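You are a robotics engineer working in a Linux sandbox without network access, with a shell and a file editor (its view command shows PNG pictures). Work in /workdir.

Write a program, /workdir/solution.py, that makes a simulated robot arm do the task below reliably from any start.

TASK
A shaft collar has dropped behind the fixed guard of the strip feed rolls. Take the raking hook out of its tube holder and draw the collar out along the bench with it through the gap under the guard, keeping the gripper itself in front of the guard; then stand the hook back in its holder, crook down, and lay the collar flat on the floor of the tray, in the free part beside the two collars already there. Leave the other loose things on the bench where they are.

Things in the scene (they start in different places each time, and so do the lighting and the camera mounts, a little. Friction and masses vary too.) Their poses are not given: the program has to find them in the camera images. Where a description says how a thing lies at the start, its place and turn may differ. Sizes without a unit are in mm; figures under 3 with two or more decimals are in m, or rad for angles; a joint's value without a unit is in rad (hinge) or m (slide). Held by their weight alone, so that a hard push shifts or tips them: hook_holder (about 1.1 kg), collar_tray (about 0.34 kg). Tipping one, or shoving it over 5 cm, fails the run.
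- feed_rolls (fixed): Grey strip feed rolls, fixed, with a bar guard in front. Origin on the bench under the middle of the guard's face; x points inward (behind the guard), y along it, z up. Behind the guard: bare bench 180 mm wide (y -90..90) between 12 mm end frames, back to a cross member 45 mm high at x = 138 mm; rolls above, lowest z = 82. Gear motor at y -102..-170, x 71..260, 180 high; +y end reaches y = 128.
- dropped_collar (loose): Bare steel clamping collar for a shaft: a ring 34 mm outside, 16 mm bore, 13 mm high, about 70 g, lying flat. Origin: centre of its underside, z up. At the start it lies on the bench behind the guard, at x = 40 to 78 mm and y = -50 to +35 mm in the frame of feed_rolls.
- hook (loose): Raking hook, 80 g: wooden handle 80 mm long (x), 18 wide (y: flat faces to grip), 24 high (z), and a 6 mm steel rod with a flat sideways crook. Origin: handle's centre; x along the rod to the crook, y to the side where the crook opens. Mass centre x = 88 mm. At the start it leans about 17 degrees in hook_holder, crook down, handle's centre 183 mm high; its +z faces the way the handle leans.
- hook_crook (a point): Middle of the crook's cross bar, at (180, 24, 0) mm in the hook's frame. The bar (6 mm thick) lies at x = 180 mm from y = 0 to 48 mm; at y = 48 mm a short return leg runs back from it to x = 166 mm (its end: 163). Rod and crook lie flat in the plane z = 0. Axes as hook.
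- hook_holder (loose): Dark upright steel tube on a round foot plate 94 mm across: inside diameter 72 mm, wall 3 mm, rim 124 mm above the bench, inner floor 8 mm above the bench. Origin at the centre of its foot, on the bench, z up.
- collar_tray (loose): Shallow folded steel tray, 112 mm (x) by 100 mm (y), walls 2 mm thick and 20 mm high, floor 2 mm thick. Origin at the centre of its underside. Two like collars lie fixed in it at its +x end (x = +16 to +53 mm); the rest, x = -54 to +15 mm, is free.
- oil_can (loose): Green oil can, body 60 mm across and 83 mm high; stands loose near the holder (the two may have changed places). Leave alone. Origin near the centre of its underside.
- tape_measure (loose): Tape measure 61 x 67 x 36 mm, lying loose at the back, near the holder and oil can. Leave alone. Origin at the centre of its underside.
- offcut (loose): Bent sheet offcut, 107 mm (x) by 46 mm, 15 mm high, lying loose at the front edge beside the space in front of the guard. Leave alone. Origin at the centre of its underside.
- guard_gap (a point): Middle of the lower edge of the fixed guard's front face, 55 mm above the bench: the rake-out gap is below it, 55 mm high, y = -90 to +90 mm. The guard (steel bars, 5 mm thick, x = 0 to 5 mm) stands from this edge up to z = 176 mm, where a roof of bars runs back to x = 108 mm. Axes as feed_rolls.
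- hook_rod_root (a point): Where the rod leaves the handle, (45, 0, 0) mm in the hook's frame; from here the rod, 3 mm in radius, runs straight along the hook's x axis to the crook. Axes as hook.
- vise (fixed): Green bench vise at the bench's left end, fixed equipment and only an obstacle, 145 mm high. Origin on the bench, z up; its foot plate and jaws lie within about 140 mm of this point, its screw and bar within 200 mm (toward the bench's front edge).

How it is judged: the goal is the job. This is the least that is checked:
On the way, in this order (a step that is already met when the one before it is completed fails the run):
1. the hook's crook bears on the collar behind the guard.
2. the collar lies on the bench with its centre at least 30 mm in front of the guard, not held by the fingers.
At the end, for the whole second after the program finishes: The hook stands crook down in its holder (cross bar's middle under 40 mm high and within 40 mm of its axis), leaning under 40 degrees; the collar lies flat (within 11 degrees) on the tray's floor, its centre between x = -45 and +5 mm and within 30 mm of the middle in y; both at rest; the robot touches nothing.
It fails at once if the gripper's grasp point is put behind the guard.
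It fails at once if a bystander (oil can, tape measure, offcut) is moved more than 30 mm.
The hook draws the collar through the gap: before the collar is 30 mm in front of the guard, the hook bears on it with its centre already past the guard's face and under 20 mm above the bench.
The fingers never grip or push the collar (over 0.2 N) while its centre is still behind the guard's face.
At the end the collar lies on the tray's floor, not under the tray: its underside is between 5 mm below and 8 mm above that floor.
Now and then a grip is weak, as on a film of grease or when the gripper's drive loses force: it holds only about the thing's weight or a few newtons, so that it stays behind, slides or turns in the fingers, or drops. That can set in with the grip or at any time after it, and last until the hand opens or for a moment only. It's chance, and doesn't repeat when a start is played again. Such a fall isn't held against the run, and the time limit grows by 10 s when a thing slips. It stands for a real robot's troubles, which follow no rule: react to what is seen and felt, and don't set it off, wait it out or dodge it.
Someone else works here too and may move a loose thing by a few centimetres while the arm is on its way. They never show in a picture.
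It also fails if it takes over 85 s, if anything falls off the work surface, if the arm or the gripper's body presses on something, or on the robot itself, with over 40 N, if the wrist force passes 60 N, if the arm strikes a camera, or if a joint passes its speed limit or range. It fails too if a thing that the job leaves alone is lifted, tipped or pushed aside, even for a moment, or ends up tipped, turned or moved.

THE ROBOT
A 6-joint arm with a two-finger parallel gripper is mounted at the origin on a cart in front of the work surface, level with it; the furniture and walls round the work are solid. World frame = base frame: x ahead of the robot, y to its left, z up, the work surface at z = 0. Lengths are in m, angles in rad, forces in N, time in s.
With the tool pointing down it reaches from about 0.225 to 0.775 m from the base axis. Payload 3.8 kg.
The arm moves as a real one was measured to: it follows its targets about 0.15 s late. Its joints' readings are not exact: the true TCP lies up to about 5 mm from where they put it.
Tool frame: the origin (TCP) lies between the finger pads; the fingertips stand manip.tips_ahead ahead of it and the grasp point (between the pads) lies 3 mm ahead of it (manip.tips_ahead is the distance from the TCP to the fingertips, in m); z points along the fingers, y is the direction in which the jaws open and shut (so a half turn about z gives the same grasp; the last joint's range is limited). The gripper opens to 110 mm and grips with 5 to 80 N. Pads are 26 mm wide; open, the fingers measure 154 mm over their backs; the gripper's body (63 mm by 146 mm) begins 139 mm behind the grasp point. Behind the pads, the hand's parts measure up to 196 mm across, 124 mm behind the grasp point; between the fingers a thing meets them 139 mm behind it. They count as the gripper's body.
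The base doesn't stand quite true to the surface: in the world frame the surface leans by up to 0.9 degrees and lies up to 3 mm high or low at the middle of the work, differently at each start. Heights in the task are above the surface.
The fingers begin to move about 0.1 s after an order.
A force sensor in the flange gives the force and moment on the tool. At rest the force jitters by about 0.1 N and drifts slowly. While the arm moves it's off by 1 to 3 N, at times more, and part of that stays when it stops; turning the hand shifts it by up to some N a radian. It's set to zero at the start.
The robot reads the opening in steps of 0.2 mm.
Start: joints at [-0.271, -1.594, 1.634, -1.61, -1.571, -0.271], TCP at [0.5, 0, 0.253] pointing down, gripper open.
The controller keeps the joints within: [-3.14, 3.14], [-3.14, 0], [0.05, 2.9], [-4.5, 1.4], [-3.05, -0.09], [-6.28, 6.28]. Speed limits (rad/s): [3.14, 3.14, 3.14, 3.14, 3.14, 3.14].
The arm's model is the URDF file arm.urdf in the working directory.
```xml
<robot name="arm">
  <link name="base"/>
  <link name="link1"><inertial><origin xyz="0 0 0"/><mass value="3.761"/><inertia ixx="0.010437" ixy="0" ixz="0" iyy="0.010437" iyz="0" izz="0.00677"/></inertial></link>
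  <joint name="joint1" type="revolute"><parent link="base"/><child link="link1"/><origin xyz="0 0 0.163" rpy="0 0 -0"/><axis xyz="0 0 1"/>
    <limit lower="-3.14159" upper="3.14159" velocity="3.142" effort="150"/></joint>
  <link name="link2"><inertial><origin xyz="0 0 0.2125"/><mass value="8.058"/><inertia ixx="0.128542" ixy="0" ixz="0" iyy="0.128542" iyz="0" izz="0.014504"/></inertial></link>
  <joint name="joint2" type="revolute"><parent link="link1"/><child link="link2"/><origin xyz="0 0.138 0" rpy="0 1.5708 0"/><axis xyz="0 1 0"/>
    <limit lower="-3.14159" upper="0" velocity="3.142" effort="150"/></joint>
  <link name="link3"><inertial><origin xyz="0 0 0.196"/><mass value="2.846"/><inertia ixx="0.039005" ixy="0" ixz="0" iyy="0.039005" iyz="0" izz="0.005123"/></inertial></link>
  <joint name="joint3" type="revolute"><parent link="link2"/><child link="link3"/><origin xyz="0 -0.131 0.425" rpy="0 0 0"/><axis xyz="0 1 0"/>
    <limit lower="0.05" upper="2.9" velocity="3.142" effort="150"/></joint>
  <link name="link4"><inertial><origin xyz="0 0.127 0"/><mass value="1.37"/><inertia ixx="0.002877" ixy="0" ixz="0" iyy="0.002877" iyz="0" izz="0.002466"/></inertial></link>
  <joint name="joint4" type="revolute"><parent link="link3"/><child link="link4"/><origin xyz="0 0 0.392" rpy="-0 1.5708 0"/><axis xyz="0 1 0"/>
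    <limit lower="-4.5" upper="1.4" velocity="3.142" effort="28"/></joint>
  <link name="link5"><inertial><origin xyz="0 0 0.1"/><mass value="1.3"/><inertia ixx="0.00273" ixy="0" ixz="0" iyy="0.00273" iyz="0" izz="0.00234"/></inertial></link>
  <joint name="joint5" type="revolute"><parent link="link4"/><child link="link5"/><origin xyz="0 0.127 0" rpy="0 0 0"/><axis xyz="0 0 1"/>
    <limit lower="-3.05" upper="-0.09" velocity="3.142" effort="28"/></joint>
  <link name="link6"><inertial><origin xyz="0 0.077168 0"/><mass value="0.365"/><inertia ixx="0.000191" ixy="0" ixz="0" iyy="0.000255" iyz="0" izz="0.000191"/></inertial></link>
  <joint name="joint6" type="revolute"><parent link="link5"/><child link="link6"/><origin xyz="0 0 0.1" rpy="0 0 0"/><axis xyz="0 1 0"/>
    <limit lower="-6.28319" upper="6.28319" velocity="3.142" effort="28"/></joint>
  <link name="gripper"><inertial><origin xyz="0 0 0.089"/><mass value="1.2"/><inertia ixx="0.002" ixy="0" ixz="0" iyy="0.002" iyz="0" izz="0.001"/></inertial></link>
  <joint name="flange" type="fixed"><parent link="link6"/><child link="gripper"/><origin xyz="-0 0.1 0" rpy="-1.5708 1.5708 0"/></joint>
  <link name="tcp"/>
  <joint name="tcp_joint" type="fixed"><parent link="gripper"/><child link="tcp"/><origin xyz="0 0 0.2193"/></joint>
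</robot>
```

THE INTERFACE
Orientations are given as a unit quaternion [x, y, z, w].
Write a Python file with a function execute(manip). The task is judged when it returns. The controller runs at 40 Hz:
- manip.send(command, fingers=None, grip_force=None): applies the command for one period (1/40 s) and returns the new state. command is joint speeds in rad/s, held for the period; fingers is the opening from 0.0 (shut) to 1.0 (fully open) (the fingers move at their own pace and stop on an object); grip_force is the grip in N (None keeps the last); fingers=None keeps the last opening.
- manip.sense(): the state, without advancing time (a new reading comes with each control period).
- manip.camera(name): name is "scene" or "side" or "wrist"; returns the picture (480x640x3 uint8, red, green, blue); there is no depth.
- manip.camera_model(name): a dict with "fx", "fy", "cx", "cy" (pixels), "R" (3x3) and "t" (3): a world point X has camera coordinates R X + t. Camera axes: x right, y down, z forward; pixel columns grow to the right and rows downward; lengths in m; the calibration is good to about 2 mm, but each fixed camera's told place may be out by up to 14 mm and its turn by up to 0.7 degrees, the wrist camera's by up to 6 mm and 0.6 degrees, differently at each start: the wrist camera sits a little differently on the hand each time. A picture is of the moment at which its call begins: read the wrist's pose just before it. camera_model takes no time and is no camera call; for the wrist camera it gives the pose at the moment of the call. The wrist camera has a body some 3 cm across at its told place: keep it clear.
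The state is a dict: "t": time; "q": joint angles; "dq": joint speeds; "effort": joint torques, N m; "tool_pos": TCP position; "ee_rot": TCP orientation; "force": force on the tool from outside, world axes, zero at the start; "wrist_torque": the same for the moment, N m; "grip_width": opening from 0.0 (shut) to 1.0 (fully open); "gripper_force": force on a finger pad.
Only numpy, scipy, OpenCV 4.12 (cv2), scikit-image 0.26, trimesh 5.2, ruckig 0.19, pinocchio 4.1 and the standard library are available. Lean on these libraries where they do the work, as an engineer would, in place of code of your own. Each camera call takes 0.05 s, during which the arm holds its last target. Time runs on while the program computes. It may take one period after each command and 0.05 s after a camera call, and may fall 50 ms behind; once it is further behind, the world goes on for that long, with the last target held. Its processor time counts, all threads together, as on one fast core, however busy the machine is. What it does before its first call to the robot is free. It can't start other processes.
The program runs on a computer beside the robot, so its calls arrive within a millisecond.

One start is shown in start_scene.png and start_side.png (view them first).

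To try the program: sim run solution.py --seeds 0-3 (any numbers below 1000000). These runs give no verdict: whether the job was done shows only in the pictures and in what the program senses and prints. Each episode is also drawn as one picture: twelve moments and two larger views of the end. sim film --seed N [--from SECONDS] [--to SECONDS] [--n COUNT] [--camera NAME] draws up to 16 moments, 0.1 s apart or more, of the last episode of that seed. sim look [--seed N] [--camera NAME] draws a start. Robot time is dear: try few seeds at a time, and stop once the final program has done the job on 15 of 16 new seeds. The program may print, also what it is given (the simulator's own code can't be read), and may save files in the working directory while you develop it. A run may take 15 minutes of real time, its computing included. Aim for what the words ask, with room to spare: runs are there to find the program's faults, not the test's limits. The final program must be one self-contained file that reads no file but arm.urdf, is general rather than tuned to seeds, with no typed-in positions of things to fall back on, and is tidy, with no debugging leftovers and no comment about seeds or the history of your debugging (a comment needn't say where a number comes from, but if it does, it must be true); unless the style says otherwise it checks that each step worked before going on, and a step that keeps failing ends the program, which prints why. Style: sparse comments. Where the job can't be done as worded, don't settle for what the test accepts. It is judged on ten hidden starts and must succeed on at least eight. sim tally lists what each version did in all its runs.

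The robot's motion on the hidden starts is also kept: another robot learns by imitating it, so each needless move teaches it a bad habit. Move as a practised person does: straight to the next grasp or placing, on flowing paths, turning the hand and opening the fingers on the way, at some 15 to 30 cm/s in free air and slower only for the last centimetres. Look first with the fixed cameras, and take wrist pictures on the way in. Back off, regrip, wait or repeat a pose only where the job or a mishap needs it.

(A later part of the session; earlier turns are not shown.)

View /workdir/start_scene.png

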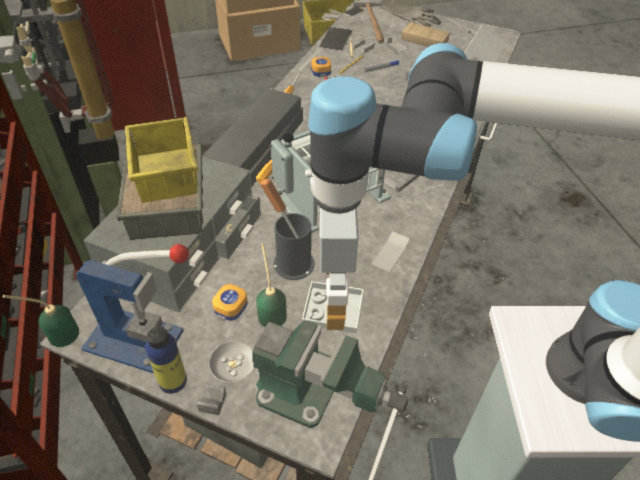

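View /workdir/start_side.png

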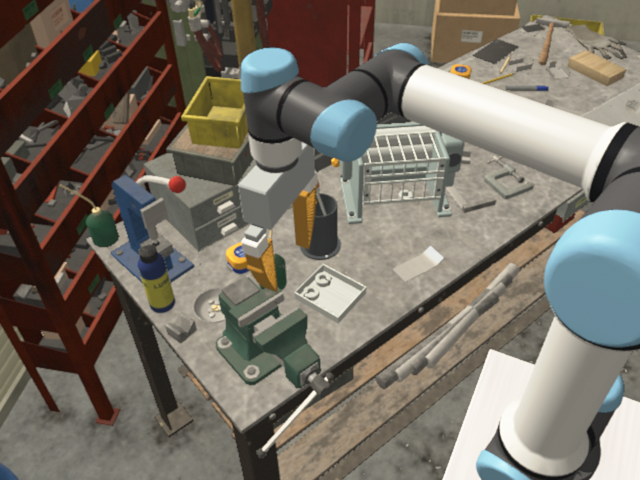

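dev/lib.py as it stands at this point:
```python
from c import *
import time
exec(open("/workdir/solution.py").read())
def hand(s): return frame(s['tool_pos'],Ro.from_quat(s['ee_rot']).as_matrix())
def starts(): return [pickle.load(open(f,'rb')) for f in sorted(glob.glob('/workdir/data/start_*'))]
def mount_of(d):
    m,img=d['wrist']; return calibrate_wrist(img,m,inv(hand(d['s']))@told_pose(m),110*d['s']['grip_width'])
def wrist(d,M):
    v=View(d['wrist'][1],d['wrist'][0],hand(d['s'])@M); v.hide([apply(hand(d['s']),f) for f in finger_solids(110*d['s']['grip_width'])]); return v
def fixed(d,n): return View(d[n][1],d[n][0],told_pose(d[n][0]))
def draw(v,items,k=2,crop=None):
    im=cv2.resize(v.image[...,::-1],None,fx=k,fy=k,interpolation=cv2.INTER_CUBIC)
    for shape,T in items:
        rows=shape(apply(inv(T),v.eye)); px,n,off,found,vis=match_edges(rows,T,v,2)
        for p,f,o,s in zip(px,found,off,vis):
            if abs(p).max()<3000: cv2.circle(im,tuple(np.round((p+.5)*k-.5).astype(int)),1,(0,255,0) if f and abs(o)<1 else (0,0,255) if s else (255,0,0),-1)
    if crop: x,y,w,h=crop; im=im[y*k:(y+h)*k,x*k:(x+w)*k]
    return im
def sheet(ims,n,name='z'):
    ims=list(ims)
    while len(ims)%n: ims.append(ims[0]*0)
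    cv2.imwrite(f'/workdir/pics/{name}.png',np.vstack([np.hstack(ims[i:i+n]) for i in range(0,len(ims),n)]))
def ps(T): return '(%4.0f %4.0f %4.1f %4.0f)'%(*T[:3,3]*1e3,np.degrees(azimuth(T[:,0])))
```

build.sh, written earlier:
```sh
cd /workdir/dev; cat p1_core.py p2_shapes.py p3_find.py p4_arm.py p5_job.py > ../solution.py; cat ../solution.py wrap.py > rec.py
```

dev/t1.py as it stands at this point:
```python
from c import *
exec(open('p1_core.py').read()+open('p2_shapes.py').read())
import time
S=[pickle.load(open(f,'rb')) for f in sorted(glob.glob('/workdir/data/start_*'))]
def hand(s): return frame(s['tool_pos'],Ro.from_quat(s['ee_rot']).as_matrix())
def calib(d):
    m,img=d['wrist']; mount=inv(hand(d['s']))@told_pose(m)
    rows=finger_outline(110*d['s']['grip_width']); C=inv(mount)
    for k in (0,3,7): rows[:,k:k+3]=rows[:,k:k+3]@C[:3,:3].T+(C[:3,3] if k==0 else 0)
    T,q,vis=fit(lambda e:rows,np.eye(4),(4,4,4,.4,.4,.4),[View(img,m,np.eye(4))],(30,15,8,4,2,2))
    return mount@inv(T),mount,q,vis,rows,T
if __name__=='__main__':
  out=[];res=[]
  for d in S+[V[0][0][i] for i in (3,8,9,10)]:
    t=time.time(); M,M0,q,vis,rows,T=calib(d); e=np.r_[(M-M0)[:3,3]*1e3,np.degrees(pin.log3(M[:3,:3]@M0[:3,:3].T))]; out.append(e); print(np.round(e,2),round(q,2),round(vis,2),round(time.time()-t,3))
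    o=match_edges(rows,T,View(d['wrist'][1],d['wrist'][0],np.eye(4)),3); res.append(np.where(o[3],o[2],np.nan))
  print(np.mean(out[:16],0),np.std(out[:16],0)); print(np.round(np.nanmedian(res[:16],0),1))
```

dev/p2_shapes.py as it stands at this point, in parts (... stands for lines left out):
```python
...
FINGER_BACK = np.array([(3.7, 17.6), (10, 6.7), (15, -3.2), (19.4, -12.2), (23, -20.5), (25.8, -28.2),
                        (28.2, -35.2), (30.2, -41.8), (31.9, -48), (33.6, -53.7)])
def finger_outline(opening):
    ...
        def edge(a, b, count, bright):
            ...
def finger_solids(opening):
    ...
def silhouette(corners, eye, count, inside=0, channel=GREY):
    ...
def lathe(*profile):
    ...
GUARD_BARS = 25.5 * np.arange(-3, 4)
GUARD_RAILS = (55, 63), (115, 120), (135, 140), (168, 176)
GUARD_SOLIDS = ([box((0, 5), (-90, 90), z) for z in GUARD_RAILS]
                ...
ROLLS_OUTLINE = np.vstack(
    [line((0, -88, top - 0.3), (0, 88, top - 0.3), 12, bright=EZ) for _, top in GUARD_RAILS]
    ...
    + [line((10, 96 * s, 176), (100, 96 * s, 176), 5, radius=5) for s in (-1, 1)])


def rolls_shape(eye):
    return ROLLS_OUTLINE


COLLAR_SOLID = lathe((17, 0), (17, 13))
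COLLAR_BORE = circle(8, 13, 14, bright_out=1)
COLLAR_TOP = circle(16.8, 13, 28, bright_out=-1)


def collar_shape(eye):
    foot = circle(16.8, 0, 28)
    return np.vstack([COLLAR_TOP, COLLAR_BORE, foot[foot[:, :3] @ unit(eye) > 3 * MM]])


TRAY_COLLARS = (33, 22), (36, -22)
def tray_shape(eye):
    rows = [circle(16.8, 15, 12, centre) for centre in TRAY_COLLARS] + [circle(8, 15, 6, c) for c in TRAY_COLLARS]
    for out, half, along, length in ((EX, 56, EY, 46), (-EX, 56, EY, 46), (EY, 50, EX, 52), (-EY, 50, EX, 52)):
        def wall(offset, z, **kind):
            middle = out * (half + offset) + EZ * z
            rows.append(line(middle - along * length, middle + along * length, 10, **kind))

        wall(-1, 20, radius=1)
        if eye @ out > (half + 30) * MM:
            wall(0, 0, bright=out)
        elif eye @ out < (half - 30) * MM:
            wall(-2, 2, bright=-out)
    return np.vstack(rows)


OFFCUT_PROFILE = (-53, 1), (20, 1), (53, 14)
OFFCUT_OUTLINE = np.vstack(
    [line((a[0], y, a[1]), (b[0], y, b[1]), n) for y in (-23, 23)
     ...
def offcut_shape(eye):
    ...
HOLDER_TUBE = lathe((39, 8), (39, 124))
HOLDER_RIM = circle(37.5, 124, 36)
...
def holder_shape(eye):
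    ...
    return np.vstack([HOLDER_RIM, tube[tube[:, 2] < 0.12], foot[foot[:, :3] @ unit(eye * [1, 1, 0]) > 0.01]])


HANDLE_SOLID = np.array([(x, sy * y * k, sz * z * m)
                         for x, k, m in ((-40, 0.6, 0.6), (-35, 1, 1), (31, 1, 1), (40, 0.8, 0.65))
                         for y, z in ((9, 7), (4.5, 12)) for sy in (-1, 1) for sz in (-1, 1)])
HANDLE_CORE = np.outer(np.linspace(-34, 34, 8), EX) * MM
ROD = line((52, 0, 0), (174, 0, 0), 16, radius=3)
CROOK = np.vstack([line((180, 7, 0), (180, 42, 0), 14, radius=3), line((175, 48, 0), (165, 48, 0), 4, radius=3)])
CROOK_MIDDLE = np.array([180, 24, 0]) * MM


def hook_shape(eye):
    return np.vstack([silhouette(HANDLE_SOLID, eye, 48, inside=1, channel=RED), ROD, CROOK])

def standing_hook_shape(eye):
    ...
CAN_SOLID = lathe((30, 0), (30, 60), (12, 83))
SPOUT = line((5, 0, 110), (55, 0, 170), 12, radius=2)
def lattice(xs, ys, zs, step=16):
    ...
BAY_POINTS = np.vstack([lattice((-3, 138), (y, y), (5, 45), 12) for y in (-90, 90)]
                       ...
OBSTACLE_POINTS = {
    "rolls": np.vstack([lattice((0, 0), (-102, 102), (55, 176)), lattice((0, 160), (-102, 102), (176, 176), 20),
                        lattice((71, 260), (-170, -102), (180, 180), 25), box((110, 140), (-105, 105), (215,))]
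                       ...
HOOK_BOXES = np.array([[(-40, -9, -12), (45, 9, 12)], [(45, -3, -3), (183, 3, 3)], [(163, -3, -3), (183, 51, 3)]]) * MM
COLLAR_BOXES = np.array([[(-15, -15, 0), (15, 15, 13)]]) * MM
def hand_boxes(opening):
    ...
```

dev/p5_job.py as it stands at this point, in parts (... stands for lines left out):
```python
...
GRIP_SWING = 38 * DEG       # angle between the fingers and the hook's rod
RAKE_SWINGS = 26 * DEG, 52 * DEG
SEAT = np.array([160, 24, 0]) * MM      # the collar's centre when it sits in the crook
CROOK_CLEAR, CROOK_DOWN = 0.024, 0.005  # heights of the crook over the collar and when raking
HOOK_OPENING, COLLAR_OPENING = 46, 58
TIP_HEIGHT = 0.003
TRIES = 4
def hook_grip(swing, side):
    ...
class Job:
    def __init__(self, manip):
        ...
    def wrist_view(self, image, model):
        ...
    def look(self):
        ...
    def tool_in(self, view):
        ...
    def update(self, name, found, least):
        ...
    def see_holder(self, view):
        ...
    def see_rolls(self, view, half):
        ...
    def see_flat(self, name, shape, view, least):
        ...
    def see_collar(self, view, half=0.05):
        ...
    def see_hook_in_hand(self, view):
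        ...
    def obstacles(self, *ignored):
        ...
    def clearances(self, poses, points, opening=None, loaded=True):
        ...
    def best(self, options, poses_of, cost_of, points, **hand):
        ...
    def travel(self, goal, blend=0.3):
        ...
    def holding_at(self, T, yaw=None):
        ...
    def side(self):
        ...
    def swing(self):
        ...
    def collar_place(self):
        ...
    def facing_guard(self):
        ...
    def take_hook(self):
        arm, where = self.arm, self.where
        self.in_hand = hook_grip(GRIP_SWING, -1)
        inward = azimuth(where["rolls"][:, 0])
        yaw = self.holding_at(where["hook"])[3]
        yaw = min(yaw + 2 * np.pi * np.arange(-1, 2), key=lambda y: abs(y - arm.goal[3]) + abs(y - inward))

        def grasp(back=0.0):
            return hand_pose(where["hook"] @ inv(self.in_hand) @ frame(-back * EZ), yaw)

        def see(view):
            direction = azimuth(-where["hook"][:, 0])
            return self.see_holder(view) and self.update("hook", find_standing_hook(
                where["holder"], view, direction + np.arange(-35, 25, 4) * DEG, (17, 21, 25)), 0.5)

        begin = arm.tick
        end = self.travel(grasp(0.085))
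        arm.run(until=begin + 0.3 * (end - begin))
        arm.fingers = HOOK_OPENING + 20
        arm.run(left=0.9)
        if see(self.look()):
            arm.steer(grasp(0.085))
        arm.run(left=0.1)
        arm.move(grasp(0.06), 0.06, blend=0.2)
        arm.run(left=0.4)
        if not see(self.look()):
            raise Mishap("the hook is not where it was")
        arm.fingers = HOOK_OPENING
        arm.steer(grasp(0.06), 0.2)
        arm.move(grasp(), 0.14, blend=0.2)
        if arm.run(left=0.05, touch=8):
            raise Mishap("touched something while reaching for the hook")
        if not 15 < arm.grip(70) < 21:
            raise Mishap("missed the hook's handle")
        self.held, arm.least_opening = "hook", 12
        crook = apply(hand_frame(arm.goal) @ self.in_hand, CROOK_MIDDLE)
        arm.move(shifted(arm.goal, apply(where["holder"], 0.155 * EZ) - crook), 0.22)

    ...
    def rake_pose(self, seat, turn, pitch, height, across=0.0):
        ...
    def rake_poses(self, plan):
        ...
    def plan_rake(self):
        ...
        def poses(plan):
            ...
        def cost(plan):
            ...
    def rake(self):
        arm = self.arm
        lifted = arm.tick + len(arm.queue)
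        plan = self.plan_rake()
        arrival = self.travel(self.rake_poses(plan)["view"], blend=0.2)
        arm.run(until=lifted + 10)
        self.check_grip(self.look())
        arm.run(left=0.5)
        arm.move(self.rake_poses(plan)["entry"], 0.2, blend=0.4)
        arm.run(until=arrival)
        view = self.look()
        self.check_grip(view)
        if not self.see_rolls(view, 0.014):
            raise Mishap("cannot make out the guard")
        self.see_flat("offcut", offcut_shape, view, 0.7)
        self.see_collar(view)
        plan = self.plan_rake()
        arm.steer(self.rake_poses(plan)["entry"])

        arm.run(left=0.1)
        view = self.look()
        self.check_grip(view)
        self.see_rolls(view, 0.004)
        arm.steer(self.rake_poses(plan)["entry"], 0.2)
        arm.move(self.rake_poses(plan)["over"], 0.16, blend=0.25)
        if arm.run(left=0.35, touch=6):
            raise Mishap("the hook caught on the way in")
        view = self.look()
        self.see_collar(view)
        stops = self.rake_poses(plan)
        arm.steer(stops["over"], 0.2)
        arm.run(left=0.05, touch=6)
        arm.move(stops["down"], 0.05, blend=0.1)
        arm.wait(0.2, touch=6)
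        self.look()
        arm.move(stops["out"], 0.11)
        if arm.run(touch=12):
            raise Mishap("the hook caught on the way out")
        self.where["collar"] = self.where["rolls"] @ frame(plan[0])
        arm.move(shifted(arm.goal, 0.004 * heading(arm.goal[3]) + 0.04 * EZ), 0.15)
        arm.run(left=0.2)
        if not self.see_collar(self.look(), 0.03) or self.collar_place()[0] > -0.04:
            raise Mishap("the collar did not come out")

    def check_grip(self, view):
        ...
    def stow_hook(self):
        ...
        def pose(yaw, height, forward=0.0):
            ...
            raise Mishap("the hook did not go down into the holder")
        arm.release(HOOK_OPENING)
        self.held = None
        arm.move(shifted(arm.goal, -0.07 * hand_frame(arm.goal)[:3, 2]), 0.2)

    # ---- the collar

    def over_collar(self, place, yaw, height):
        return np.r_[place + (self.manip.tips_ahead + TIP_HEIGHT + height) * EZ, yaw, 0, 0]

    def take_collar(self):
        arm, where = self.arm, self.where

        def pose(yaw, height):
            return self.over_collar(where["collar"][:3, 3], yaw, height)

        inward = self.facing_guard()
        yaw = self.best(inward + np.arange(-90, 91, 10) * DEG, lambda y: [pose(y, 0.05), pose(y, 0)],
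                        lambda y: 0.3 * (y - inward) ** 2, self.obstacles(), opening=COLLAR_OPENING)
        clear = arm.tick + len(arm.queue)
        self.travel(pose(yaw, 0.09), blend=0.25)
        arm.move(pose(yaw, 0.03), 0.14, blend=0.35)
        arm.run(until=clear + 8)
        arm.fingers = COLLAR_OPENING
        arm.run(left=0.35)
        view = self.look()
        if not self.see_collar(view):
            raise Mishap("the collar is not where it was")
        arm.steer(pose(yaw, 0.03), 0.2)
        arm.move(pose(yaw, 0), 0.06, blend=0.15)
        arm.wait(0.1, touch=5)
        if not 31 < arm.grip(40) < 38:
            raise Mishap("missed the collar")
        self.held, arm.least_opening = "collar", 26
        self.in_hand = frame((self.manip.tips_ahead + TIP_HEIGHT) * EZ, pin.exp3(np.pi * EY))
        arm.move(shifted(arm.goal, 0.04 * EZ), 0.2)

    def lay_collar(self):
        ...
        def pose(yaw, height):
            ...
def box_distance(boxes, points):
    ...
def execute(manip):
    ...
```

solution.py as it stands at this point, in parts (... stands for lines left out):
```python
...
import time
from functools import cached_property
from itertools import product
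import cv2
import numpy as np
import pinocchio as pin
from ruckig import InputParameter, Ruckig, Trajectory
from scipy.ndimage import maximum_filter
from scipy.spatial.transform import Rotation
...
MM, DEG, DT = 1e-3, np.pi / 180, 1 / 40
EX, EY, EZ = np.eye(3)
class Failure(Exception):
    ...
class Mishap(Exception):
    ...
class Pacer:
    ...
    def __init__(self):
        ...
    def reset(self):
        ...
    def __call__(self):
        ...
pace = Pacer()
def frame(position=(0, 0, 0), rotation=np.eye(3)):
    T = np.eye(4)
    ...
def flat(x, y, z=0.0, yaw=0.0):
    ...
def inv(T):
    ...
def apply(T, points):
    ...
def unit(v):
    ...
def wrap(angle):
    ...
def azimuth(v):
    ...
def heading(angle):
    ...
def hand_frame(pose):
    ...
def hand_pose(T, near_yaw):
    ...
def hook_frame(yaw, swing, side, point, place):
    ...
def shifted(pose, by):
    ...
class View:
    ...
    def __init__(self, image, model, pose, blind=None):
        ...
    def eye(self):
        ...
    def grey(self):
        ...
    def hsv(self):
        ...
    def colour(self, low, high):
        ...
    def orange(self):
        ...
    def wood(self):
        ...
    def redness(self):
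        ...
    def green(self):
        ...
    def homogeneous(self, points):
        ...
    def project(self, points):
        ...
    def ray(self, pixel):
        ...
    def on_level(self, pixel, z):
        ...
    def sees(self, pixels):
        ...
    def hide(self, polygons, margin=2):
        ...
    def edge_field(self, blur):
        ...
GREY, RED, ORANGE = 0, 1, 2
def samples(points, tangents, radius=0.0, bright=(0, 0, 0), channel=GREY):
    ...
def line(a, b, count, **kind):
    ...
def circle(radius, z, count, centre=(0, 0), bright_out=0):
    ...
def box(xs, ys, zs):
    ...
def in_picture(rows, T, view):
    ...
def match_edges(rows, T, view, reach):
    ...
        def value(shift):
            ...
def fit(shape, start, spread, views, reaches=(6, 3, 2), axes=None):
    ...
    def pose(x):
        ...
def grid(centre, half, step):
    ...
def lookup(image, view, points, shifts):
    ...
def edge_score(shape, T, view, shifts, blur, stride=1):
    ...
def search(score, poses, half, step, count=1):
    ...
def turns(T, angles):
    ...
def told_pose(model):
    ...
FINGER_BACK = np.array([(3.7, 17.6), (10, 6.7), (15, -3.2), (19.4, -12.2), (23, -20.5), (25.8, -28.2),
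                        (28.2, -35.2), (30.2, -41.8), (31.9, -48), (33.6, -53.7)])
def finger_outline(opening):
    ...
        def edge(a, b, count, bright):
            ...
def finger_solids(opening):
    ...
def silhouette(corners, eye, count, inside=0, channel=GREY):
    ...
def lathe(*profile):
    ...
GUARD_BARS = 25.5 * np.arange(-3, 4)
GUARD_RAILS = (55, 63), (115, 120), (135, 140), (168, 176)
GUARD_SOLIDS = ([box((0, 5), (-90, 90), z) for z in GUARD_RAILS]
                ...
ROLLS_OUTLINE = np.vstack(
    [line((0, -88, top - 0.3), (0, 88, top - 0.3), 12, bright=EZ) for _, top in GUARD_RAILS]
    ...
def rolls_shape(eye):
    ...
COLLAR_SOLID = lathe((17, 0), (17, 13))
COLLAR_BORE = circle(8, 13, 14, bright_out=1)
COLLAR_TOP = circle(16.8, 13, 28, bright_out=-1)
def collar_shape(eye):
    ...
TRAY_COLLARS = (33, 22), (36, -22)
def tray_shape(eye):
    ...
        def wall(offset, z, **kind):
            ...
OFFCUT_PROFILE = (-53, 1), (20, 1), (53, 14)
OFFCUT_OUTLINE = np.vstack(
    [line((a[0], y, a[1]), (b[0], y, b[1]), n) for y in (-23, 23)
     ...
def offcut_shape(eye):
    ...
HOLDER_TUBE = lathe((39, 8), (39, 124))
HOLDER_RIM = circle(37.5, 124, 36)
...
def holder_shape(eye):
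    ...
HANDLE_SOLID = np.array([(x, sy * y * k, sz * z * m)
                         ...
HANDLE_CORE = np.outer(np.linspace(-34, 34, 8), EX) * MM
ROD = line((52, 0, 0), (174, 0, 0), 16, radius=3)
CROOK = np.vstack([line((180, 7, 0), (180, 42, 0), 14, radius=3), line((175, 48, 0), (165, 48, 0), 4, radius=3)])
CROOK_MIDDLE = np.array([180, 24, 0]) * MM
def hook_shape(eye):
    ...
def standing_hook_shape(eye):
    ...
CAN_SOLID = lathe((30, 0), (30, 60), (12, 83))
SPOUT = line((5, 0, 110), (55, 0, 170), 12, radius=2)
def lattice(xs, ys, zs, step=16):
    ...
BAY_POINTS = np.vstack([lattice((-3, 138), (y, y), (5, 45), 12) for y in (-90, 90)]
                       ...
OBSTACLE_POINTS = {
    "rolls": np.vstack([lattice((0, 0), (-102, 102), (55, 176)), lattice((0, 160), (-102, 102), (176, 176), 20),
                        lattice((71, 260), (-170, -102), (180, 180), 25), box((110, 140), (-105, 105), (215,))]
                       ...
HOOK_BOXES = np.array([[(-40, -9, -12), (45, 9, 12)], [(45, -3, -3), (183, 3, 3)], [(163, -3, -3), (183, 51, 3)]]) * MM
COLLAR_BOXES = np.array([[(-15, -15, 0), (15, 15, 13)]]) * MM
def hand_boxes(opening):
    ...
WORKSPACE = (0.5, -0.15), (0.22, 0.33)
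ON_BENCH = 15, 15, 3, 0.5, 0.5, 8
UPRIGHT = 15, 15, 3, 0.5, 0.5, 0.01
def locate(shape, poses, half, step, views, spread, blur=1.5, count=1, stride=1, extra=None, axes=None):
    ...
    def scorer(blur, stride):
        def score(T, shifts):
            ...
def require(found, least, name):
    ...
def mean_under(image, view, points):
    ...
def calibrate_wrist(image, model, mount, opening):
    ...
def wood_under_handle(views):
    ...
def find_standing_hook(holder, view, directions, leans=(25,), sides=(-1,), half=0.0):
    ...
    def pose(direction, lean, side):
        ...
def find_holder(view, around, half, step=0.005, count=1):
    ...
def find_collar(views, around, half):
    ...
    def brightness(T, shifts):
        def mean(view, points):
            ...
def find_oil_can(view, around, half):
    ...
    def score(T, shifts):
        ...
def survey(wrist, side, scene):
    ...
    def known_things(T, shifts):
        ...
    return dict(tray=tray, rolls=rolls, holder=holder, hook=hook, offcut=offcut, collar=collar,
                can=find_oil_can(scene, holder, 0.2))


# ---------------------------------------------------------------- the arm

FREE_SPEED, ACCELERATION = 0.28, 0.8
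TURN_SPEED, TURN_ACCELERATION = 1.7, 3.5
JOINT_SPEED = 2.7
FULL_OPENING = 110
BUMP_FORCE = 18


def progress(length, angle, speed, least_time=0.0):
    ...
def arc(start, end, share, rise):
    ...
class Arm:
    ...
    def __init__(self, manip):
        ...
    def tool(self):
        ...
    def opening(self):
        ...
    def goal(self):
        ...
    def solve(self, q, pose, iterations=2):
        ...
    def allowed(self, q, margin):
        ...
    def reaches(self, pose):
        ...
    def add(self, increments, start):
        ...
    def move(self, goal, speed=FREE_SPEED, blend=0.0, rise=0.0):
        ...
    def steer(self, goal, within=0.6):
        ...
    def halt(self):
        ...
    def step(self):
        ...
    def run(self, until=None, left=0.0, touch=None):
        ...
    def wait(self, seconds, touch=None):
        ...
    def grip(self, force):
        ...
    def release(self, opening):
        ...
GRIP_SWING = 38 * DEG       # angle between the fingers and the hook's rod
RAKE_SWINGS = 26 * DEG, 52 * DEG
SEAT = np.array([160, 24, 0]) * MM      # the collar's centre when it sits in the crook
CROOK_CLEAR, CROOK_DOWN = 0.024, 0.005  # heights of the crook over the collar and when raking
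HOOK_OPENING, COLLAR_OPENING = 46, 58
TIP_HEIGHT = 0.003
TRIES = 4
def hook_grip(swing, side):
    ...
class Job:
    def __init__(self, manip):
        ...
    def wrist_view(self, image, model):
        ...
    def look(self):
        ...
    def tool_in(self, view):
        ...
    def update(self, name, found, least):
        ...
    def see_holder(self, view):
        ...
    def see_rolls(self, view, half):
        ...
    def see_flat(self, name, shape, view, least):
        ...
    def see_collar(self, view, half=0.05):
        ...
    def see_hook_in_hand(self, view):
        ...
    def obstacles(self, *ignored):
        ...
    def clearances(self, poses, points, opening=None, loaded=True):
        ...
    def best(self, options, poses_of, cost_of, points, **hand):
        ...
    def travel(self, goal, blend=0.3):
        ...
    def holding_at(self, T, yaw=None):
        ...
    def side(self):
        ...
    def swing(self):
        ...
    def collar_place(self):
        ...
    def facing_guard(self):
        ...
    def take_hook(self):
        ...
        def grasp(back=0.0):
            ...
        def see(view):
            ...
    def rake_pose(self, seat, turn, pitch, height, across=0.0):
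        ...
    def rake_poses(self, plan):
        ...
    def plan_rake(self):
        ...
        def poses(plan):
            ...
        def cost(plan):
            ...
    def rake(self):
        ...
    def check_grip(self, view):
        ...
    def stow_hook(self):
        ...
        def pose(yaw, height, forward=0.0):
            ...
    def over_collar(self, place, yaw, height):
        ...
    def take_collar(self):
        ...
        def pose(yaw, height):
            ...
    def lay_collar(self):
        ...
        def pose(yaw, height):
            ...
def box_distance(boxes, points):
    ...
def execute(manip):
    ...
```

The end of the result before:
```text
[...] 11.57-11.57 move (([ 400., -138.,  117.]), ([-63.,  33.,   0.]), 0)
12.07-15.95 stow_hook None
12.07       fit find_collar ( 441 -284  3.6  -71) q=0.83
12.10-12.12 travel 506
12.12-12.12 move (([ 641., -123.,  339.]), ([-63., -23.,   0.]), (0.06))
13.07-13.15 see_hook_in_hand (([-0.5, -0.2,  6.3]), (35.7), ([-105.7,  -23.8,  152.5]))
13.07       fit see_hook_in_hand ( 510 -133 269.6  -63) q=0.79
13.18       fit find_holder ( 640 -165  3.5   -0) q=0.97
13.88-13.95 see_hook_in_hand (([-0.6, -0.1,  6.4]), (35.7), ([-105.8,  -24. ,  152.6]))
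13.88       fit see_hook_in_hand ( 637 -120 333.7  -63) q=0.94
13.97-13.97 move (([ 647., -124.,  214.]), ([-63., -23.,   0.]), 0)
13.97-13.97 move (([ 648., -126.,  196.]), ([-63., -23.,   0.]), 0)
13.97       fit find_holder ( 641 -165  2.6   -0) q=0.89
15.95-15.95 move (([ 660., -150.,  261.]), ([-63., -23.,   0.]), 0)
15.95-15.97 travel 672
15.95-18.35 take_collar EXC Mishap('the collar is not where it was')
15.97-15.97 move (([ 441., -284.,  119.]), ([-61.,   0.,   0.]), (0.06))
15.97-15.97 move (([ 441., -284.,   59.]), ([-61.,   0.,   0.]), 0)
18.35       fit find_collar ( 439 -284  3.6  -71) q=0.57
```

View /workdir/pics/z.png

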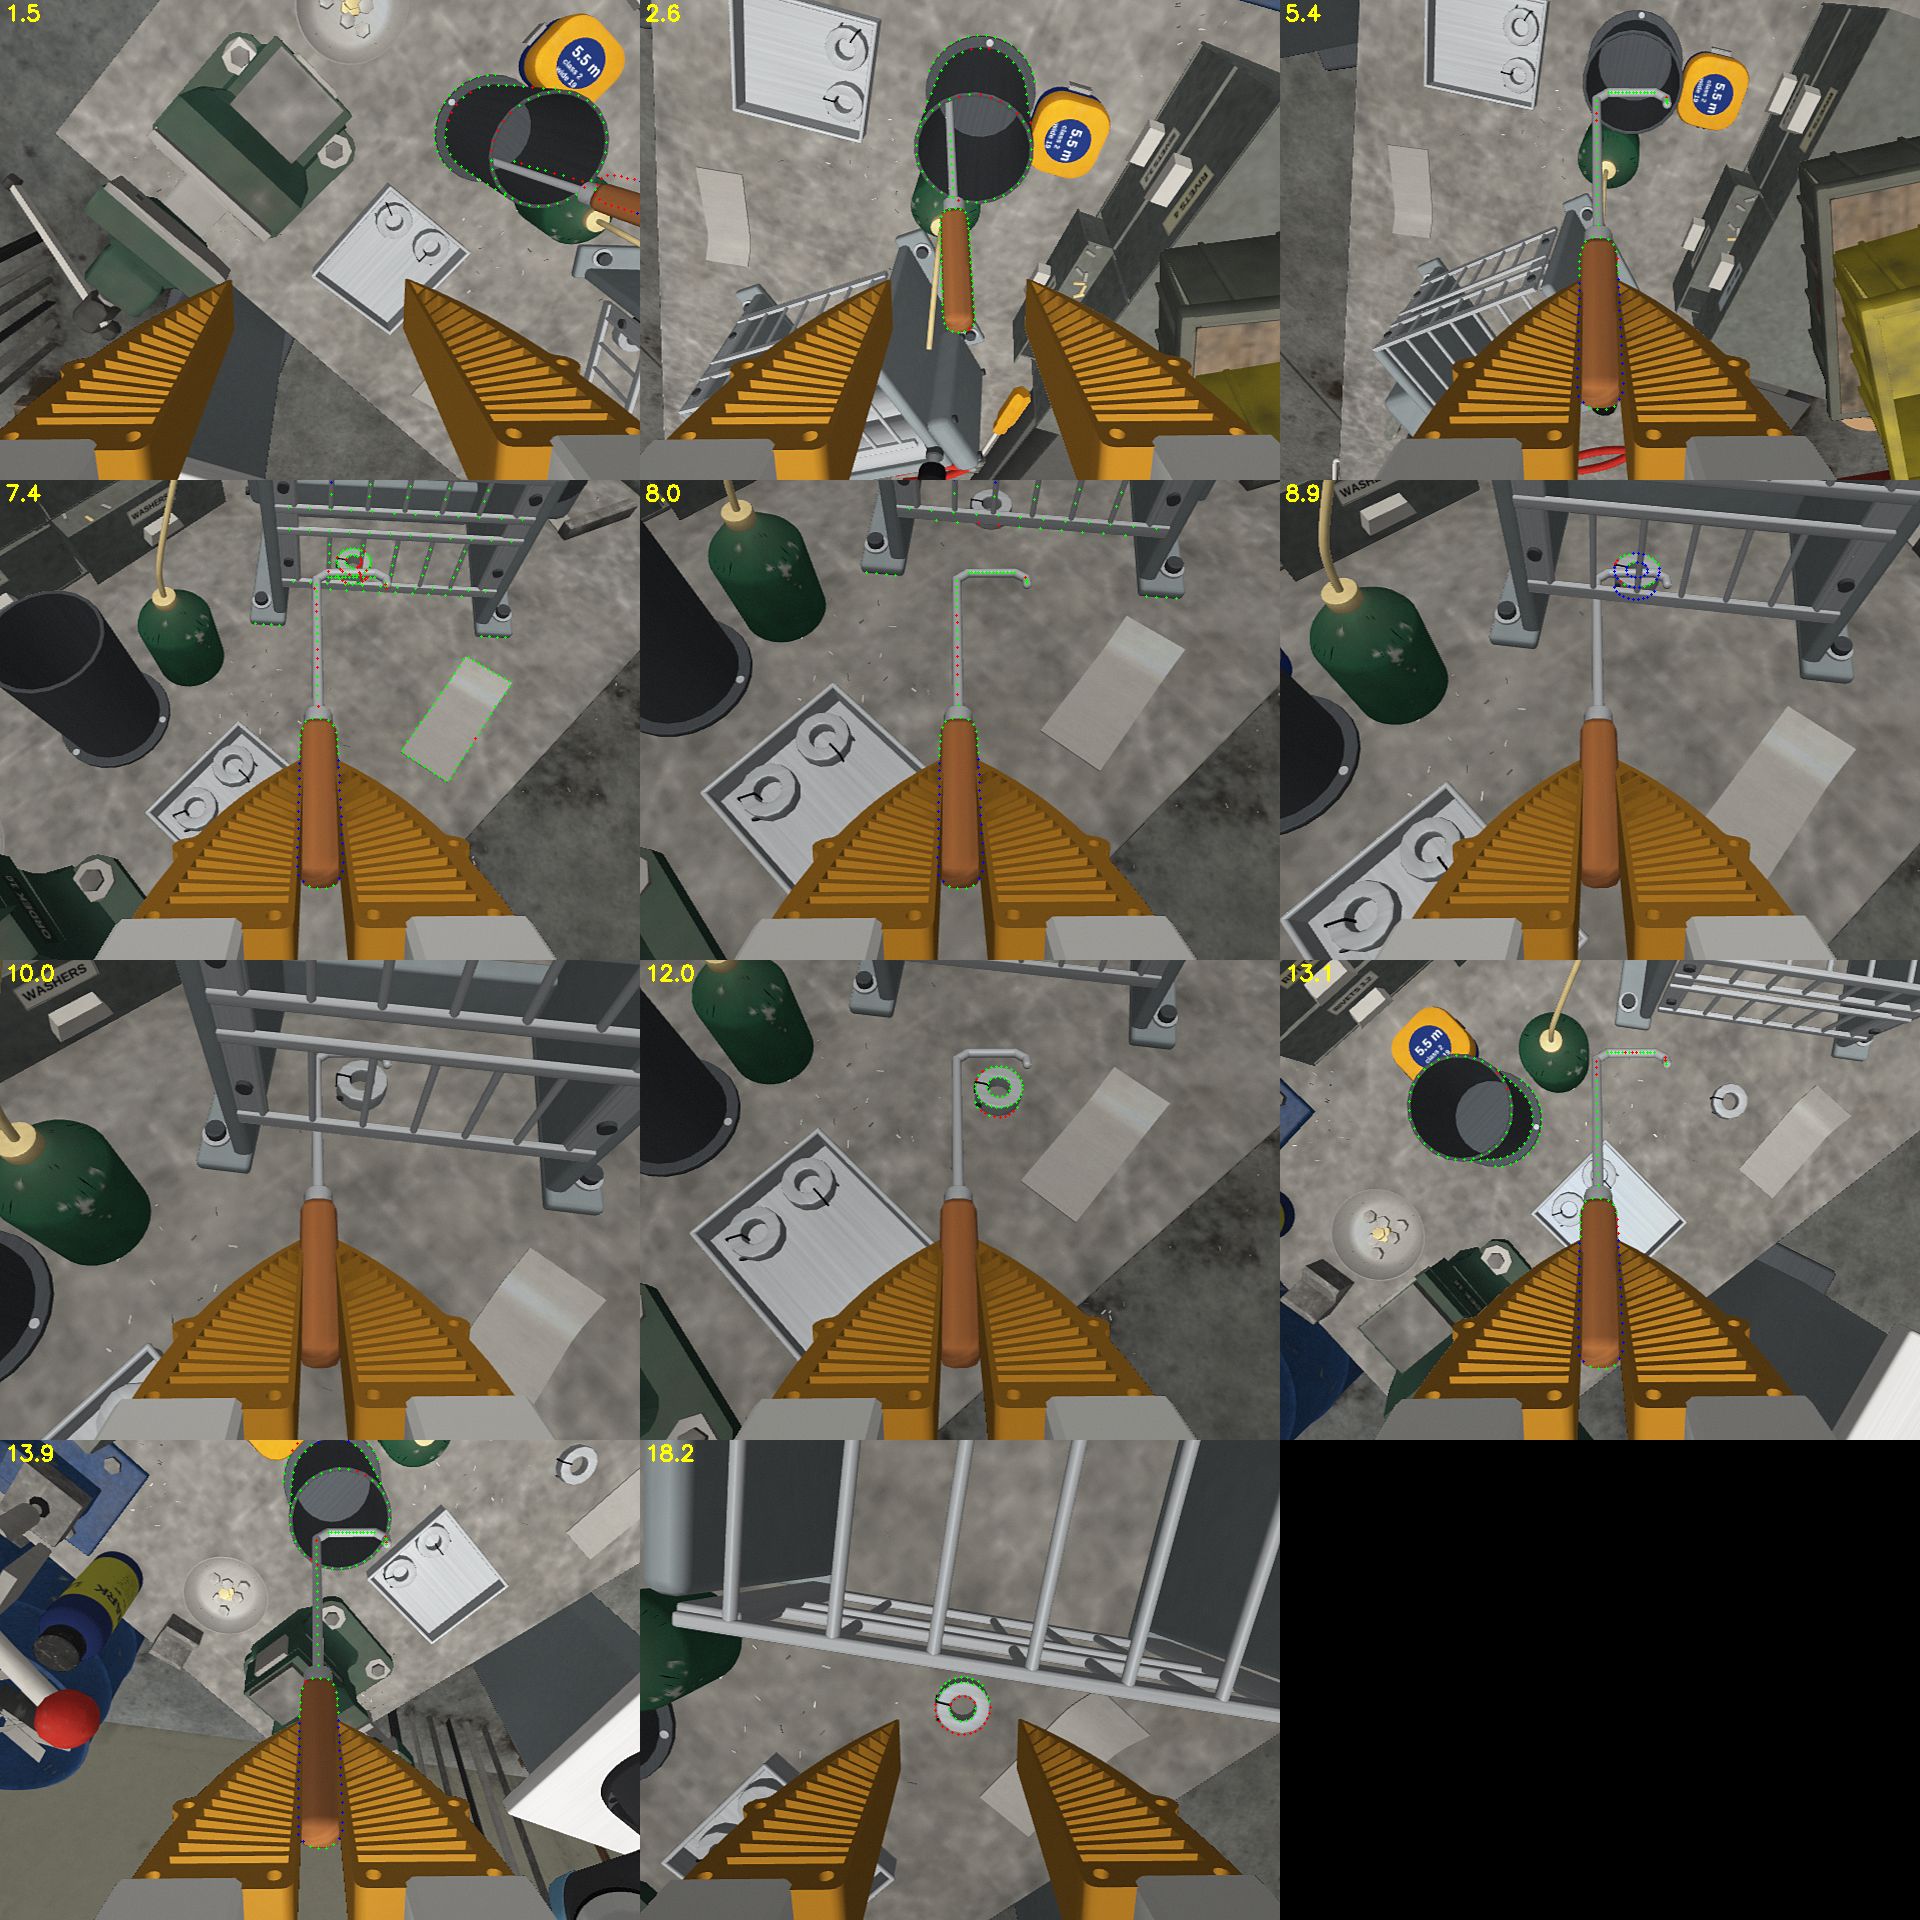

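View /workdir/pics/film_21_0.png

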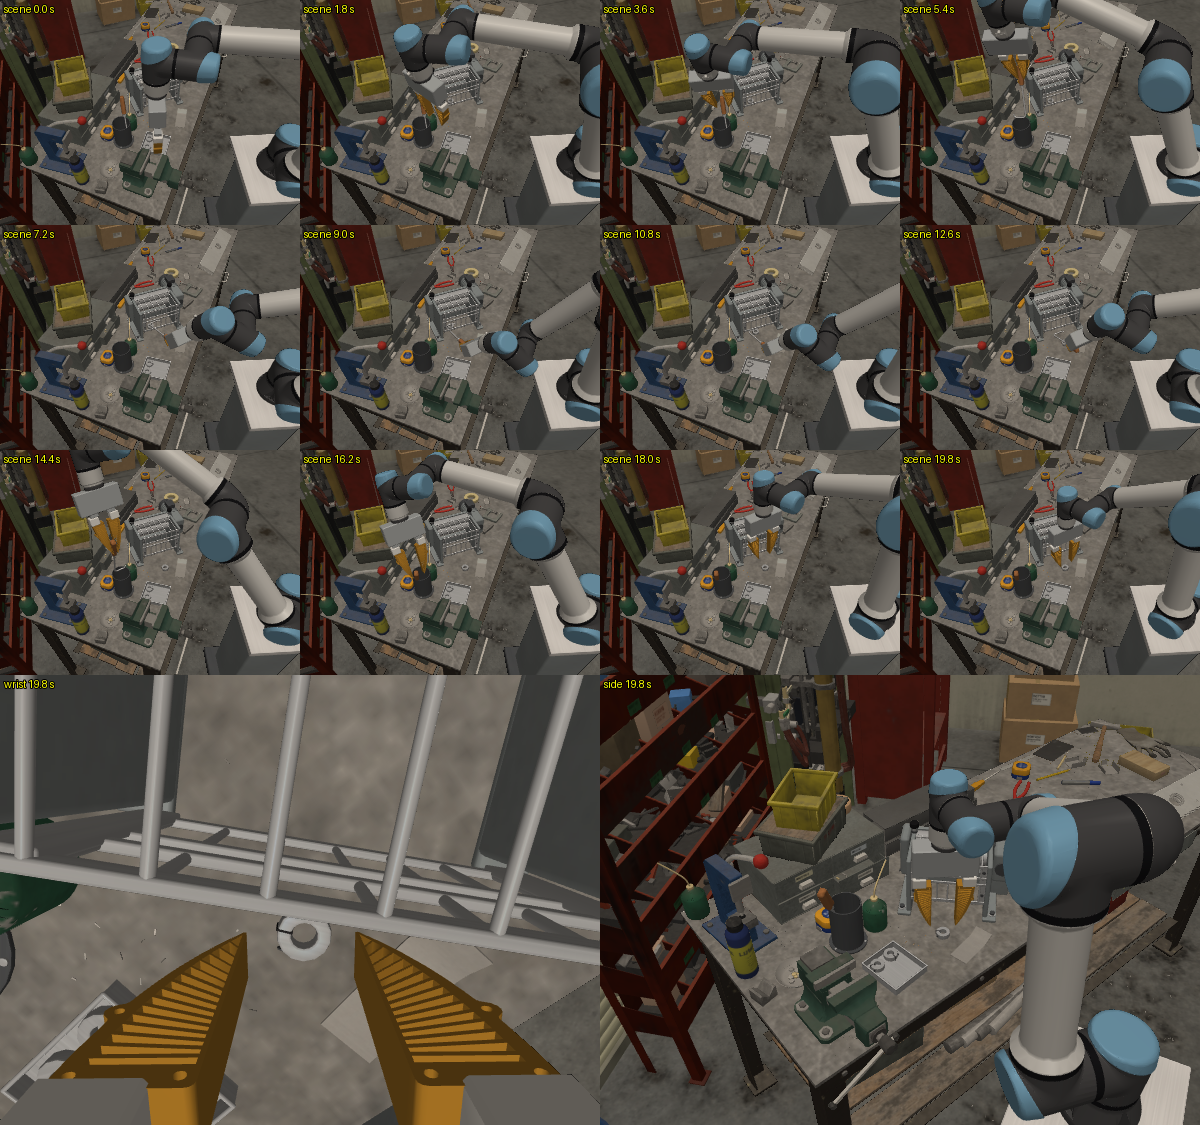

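```bash
cd /workdir/dev; cat > t6.py <<'E'
from lib import *
L=pickle.load(open('/workdir/data/run_0.5119.pkl','rb')); o=[]
for t,c,T,q,vs in L['fits']:
    if c=='find_collar' and t>1:
        im,m,pose,blind,rows=vs[0]; v=View(im,m,pose,blind); u=v.project(T[:3,3]).astype(int)
        T2,q2,_=fit(collar_shape,T,(8,8,10,.1,.1,.1),[v],(4,3,2,2)); print(t,ps(T),q,ps(T2),q2)
        o.append(draw(v,[(collar_shape,T)],6,(u[0]-40,u[1]-40,80,80)))
sheet(o,4)
for s,p,f in L['steps'][140:200:2]+L['steps'][340:440:4]: print(round(s['t'],2),np.round(s['force'],1),np.round(s['wrist_torque'],2),round(s['grip_width']*110,1),round(s['gripper_force'],1))
E
python t6.py
```

View /workdir/pics/z.png

```text
7.525 ( 506 -398  4.0  -71) 0.92 ( 507 -400  1.8  -71) 0.92
9.025 ( 506 -398  4.1  -71) 0.8125 ( 507 -401  0.8  -71) 0.9411764705882353
12.075 ( 441 -284  3.6  -71) 0.8301886792452831 ( 442 -287 -2.9  -71) 0.9811320754716981
18.35 ( 439 -284  3.6  -71) 0.5686274509803921 ( 437 -282 -5.7  -71) 0.9215686274509803
4.45 [-7.6 -4.8 -2.4] [ 0.63 -0.03 -0.13] 15.7 70.0
4.5 [-7.9 -5.2 -1.9] [ 0.66 -0.02 -0.14] 16.8 16.1
4.55 [-7.3 -4.3 -1.8] [ 0.65 -0.03 -0.13] 17.5 7.9
4.6 [-7.4 -4.9 -1.1] [ 0.65 -0.06 -0.13] 15.0 70.0
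4.65 [-7.5 -5.4 -1.2] [ 0.58 -0.01 -0.13] 15.0 70.0
4.7 [-8.4 -6.1 -0.4] [ 0.57 -0.01 -0.13] 15.0 70.0
4.75 [-8.4 -6.4 -0.1] [ 0.57 -0.01 -0.13] 15.0 70.0
4.8 [-8.3 -5.7 -1.2] [ 0.57 -0.01 -0.13] 15.0 70.0
4.85 [-7.8 -6.3 -1. ] [ 0.55 -0.01 -0.13] 15.0 70.0
4.9 [-7.5 -6.   0. ] [ 0.54 -0.   -0.13] 15.0 70.0
4.95 [-7.6 -5.4  0. ] [ 0.51 -0.01 -0.12] 15.0 70.0
5.0 [-7.5 -6.   0.3] [ 0.5   0.   -0.13] 15.0 70.0
5.05 [-8.1 -5.8  0.2] [ 0.5   0.   -0.12] 15.0 70.0
5.1 [-8.7 -5.4 -0.5] [ 0.51  0.   -0.13] 15.0 70.0
5.15 [-9.  -5.8 -0.9] [ 0.52 -0.02 -0.12] 15.0 70.0
5.2 [-8.  -6.  -1.3] [ 0.55 -0.04 -0.12] 15.0 70.0
5.25 [-7.9 -6.5 -0.9] [ 0.55 -0.06 -0.11] 15.0 70.0
5.3 [-7.  -5.2 -1.8] [ 0.56 -0.09 -0.1 ] 15.0 70.0
5.35 [-7.3 -4.7 -0.4] [ 0.52 -0.12 -0.1 ] 15.0 70.0
5.4 [-8.1 -4.  -2.5] [ 0.48 -0.15 -0.1 ] 15.0 70.0
5.5 [-8.3 -5.1  0.1] [ 0.28 -0.09 -0.08] 15.0 70.0
5.55 [-6.9 -3.4 -0.3] [ 0.38 -0.24 -0.07] 15.0 70.0
5.6 [-6.9 -3.4 -1. ] [ 0.32 -0.26 -0.06] 15.0 70.0
5.65 [-7.2 -3.3 -0.1] [ 0.21 -0.24 -0.06] 15.0 70.0
5.7 [-6.2 -3.3  0.2] [ 0.12 -0.22 -0.06] 15.0 70.0
5.75 [-5.8 -3.5  0.3] [ 0.05 -0.17 -0.05] 15.0 70.0
5.8 [-5.3 -2.6  0.2] [-0.03 -0.12 -0.05] 15.0 70.0
5.85 [-5.2 -2.5 -0.3] [-0.1  -0.09 -0.05] 15.0 70.0
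5.9 [-5.2 -3.3  1.1] [-0.18 -0.02 -0.05] 15.0 70.0
5.95 [-3.4 -1.5  0.9] [-0.22  0.02 -0.03] 15.0 70.0
9.65 [ 5.4 -5.3  0.4] [1.58 0.75 0.12] 15.0 70.0
9.75 [ 5.2 -5.4  0.3] [1.47 0.69 0.11] 15.0 70.0
9.85 [ 5.5 -4.8  0.6] [1.46 0.68 0.12] 15.0 70.0
9.95 [ 5.2 -4.7  0.5] [1.48 0.69 0.11] 15.0 70.0
10.1 [ 5.1 -4.9  0.4] [1.48 0.69 0.11] 15.0 70.0
10.2 [ 5.3 -5.1  0.1] [1.44 0.66 0.12] 15.0 70.0
10.3 [ 5.8 -5.9  0.3] [1.4  0.64 0.12] 15.0 70.0
10.4 [ 5.4 -4.9  0.1] [1.39 0.62 0.14] 15.0 70.0
10.5 [ 5.6 -5.4  0.7] [1.4  0.64 0.12] 15.0 70.0
10.6 [ 6.  -5.5  0.3] [1.39 0.64 0.12] 15.0 70.0
10.7 [ 6.3 -5.5  0.8] [1.37 0.63 0.12] 15.0 70.0
10.8 [ 4.8 -6.   0.1] [1.35 0.61 0.13] 15.0 70.0
10.9 [ 6.1 -5.5 -0.2] [1.35 0.61 0.12] 15.0 70.0
11.0 [ 5.8 -5.3 -0.6] [1.33 0.6  0.13] 15.0 70.0
11.1 [ 5.5 -6.1 -0.4] [1.31 0.59 0.12] 15.0 70.0
11.2 [ 4.8 -4.5 -0.6] [1.31 0.58 0.12] 15.0 70.0
11.3 [ 5.  -5.7  0.3] [1.28 0.58 0.11] 15.0 70.0
11.4 [ 5.4 -5.4 -0.3] [1.29 0.58 0.11] 15.0 70.0
11.5 [ 5.  -4.6 -1.1] [1.34 0.61 0.11] 15.0 70.0
11.6 [ 4.9 -4.6  0.1] [1.34 0.61 0.11] 15.0 70.0
11.7 [ 5.3 -5.1 -0.4] [1.31 0.58 0.12] 15.0 70.0
11.8 [ 5.6 -4.9 -0.9] [1.36 0.61 0.11] 15.0 70.0
11.9 [ 5.8 -5.1 -1.3] [1.4  0.63 0.12] 15.0 70.0
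12.0 [ 5.5 -5.3 -1. ] [1.33 0.6  0.1 ] 15.0 70.0
12.15 [ 5.8 -4.9 -0.4] [1.31 0.59 0.11] 15.0 70.0
```

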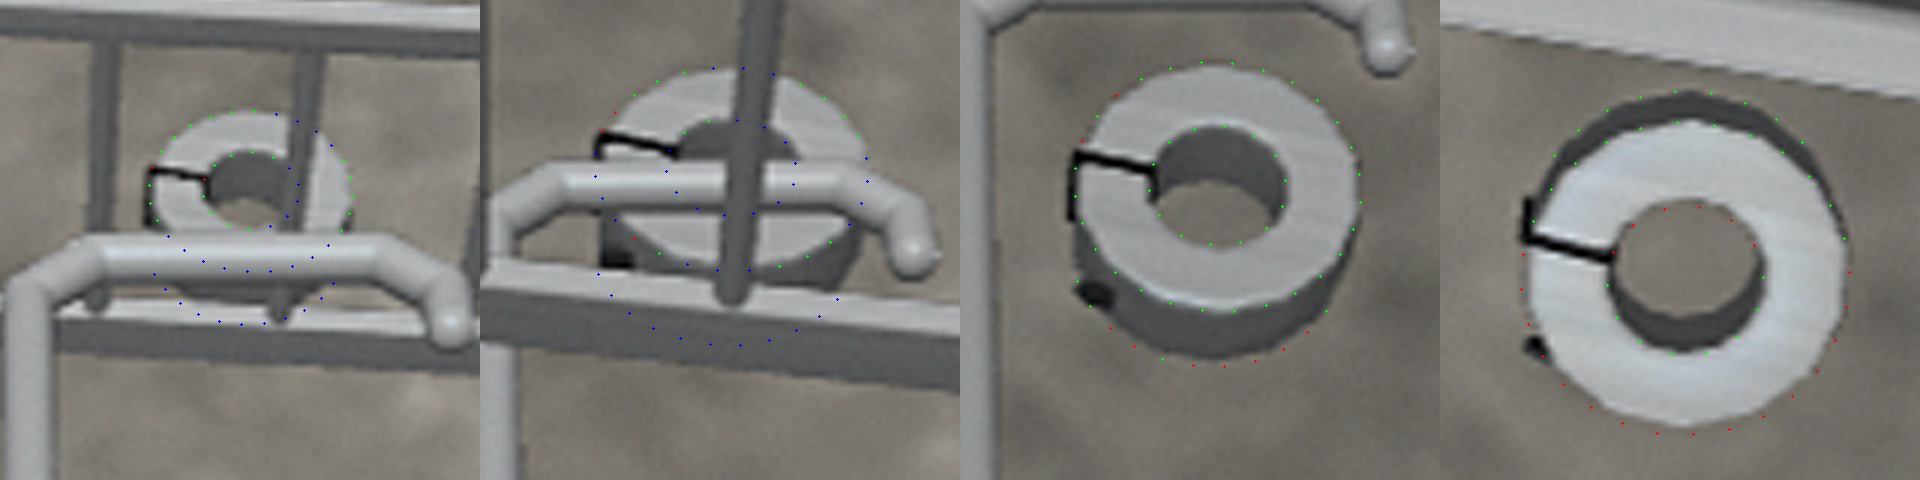

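```bash
cd /workdir/dev; python - <<'E'
s=open('p2_shapes.py').read()
s=s.replace("circle(16.8, 13, 28","circle(16.4, 13, 28").replace("circle(16.8, 0, 28)","circle(16.4, 0.5, 28)").replace("circle(16.8, 15, 12","circle(16.4, 15, 12").replace("line((180, 7, 0), (180, 42, 0), 14, radius=3), line((175, 48, 0), (165, 48, 0), 4, radius=3)","line((180, 10, 0), (180, 38, 0), 14, radius=3), line((172, 48, 0), (166, 48, 0), 3, radius=3)").replace("(174, 0, 0), 16","(170, 0, 0), 16").replace("COLLAR_SOLID = lathe((17, 0), (17, 13))\n","")
open('p2_shapes.py','w').write(s)
s=open('p5_job.py').read()
s=s.replace("15 < arm.grip(70) < 21","13 < arm.grip(60) < 21").replace('"hook", 12','"hook", 10').replace("31 < arm.grip(40) < 38","29 < arm.grip(40) < 38").replace('"collar", 26','"collar", 24')
s=s.replace("arm.run(left=0.9)\n        if see","arm.run(left=0.55)\n        if see")
s=s.replace('''        return np.r_[place + (self.manip.tips_ahead + TIP_HEIGHT + height) * EZ, yaw, 0, 0]''','''        pose = np.r_[place + (TIP_HEIGHT + height + 0.008 * np.sin(tilt)) * EZ, yaw, tilt, 0]
        return shifted(pose, -self.manip.tips_ahead * hand_frame(pose)[:3, 2])''').replace("def over_collar(self, place, yaw, height):","def over_collar(self, place, yaw, height, tilt=7 * DEG):")
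s=s.replace("self.in_hand = frame((self.manip.tips_ahead + TIP_HEIGHT) * EZ, pin.exp3(np.pi * EY))",'self.in_hand = inv(arm.tool) @ where["collar"]')
open('p5_job.py','w').write(s)
E
sh build.sh; cp rec.py rec2.py; cat >> rec2.py <<'E'
TIP_HEIGHT=-0.005; CROOK_DOWN=0.0
E
sed -i 's/arm.move(pose(yaw, 0), 0.06, blend=0.15)/arm.move(pose(yaw, 0.012), 0.06, blend=0.15); arm.move(pose(yaw, 0), 0.012, blend=0.1)/; s/arm.move(stops\["down"\], 0.05, blend=0.1)/arm.move(stops["down"], 0.012, blend=0.1)/; s/^TURN_SPEED, TURN_ACC/TURN_SPEED, TURN_ACC/; s/        arm.wait(0.2, touch=6)/        arm.wait(0.2, touch=6); arm.run(); arm.move(shifted(arm.goal,0.003*EZ)); arm.run()/' rec2.py; cd ..; sim run dev/rec2.py --seeds 1-3
```

```text
seed 1: ran (25.06 s, 0.68 s of it while the program computed)
  peaks (forces smoothed over 0.04 s; joint_speed as a share of its limit): {'wrist_N': 34.92, 'joint_speed': 0.6}
  printed:
    Stopped: bumped into something
    log 0.5573 t 23.6
seed 2: ran (25.07 s, 1.07 s of it while the program computed)
  peaks (forces smoothed over 0.04 s; joint_speed as a share of its limit): {'wrist_N': 30.88, 'joint_speed': 0.63}; upsets: ['collar_tray was moved 19 mm at 8.2 s']
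  printed:
    Stopped: bumped into something
    log 0.5190 t 23.6
seed 3: ran (25.61 s, 0.93 s of it while the program computed)
  peaks (forces smoothed over 0.04 s; joint_speed as a share of its limit): {'wrist_N': 44.22, 'joint_speed': 0.61}; upsets: ['collar_tray was moved 25 mm at 1.6 s']
  printed:
    Stopped: bumped into something
    log 0.5258 t 24.1
seed 1 drawn, picture: /workdir/pics/film_24_1.png
seed 2 drawn, picture: /workdir/pics/film_24_2.png
seed 3 drawn, picture: /workdir/pics/film_24_3.png
3 run
```

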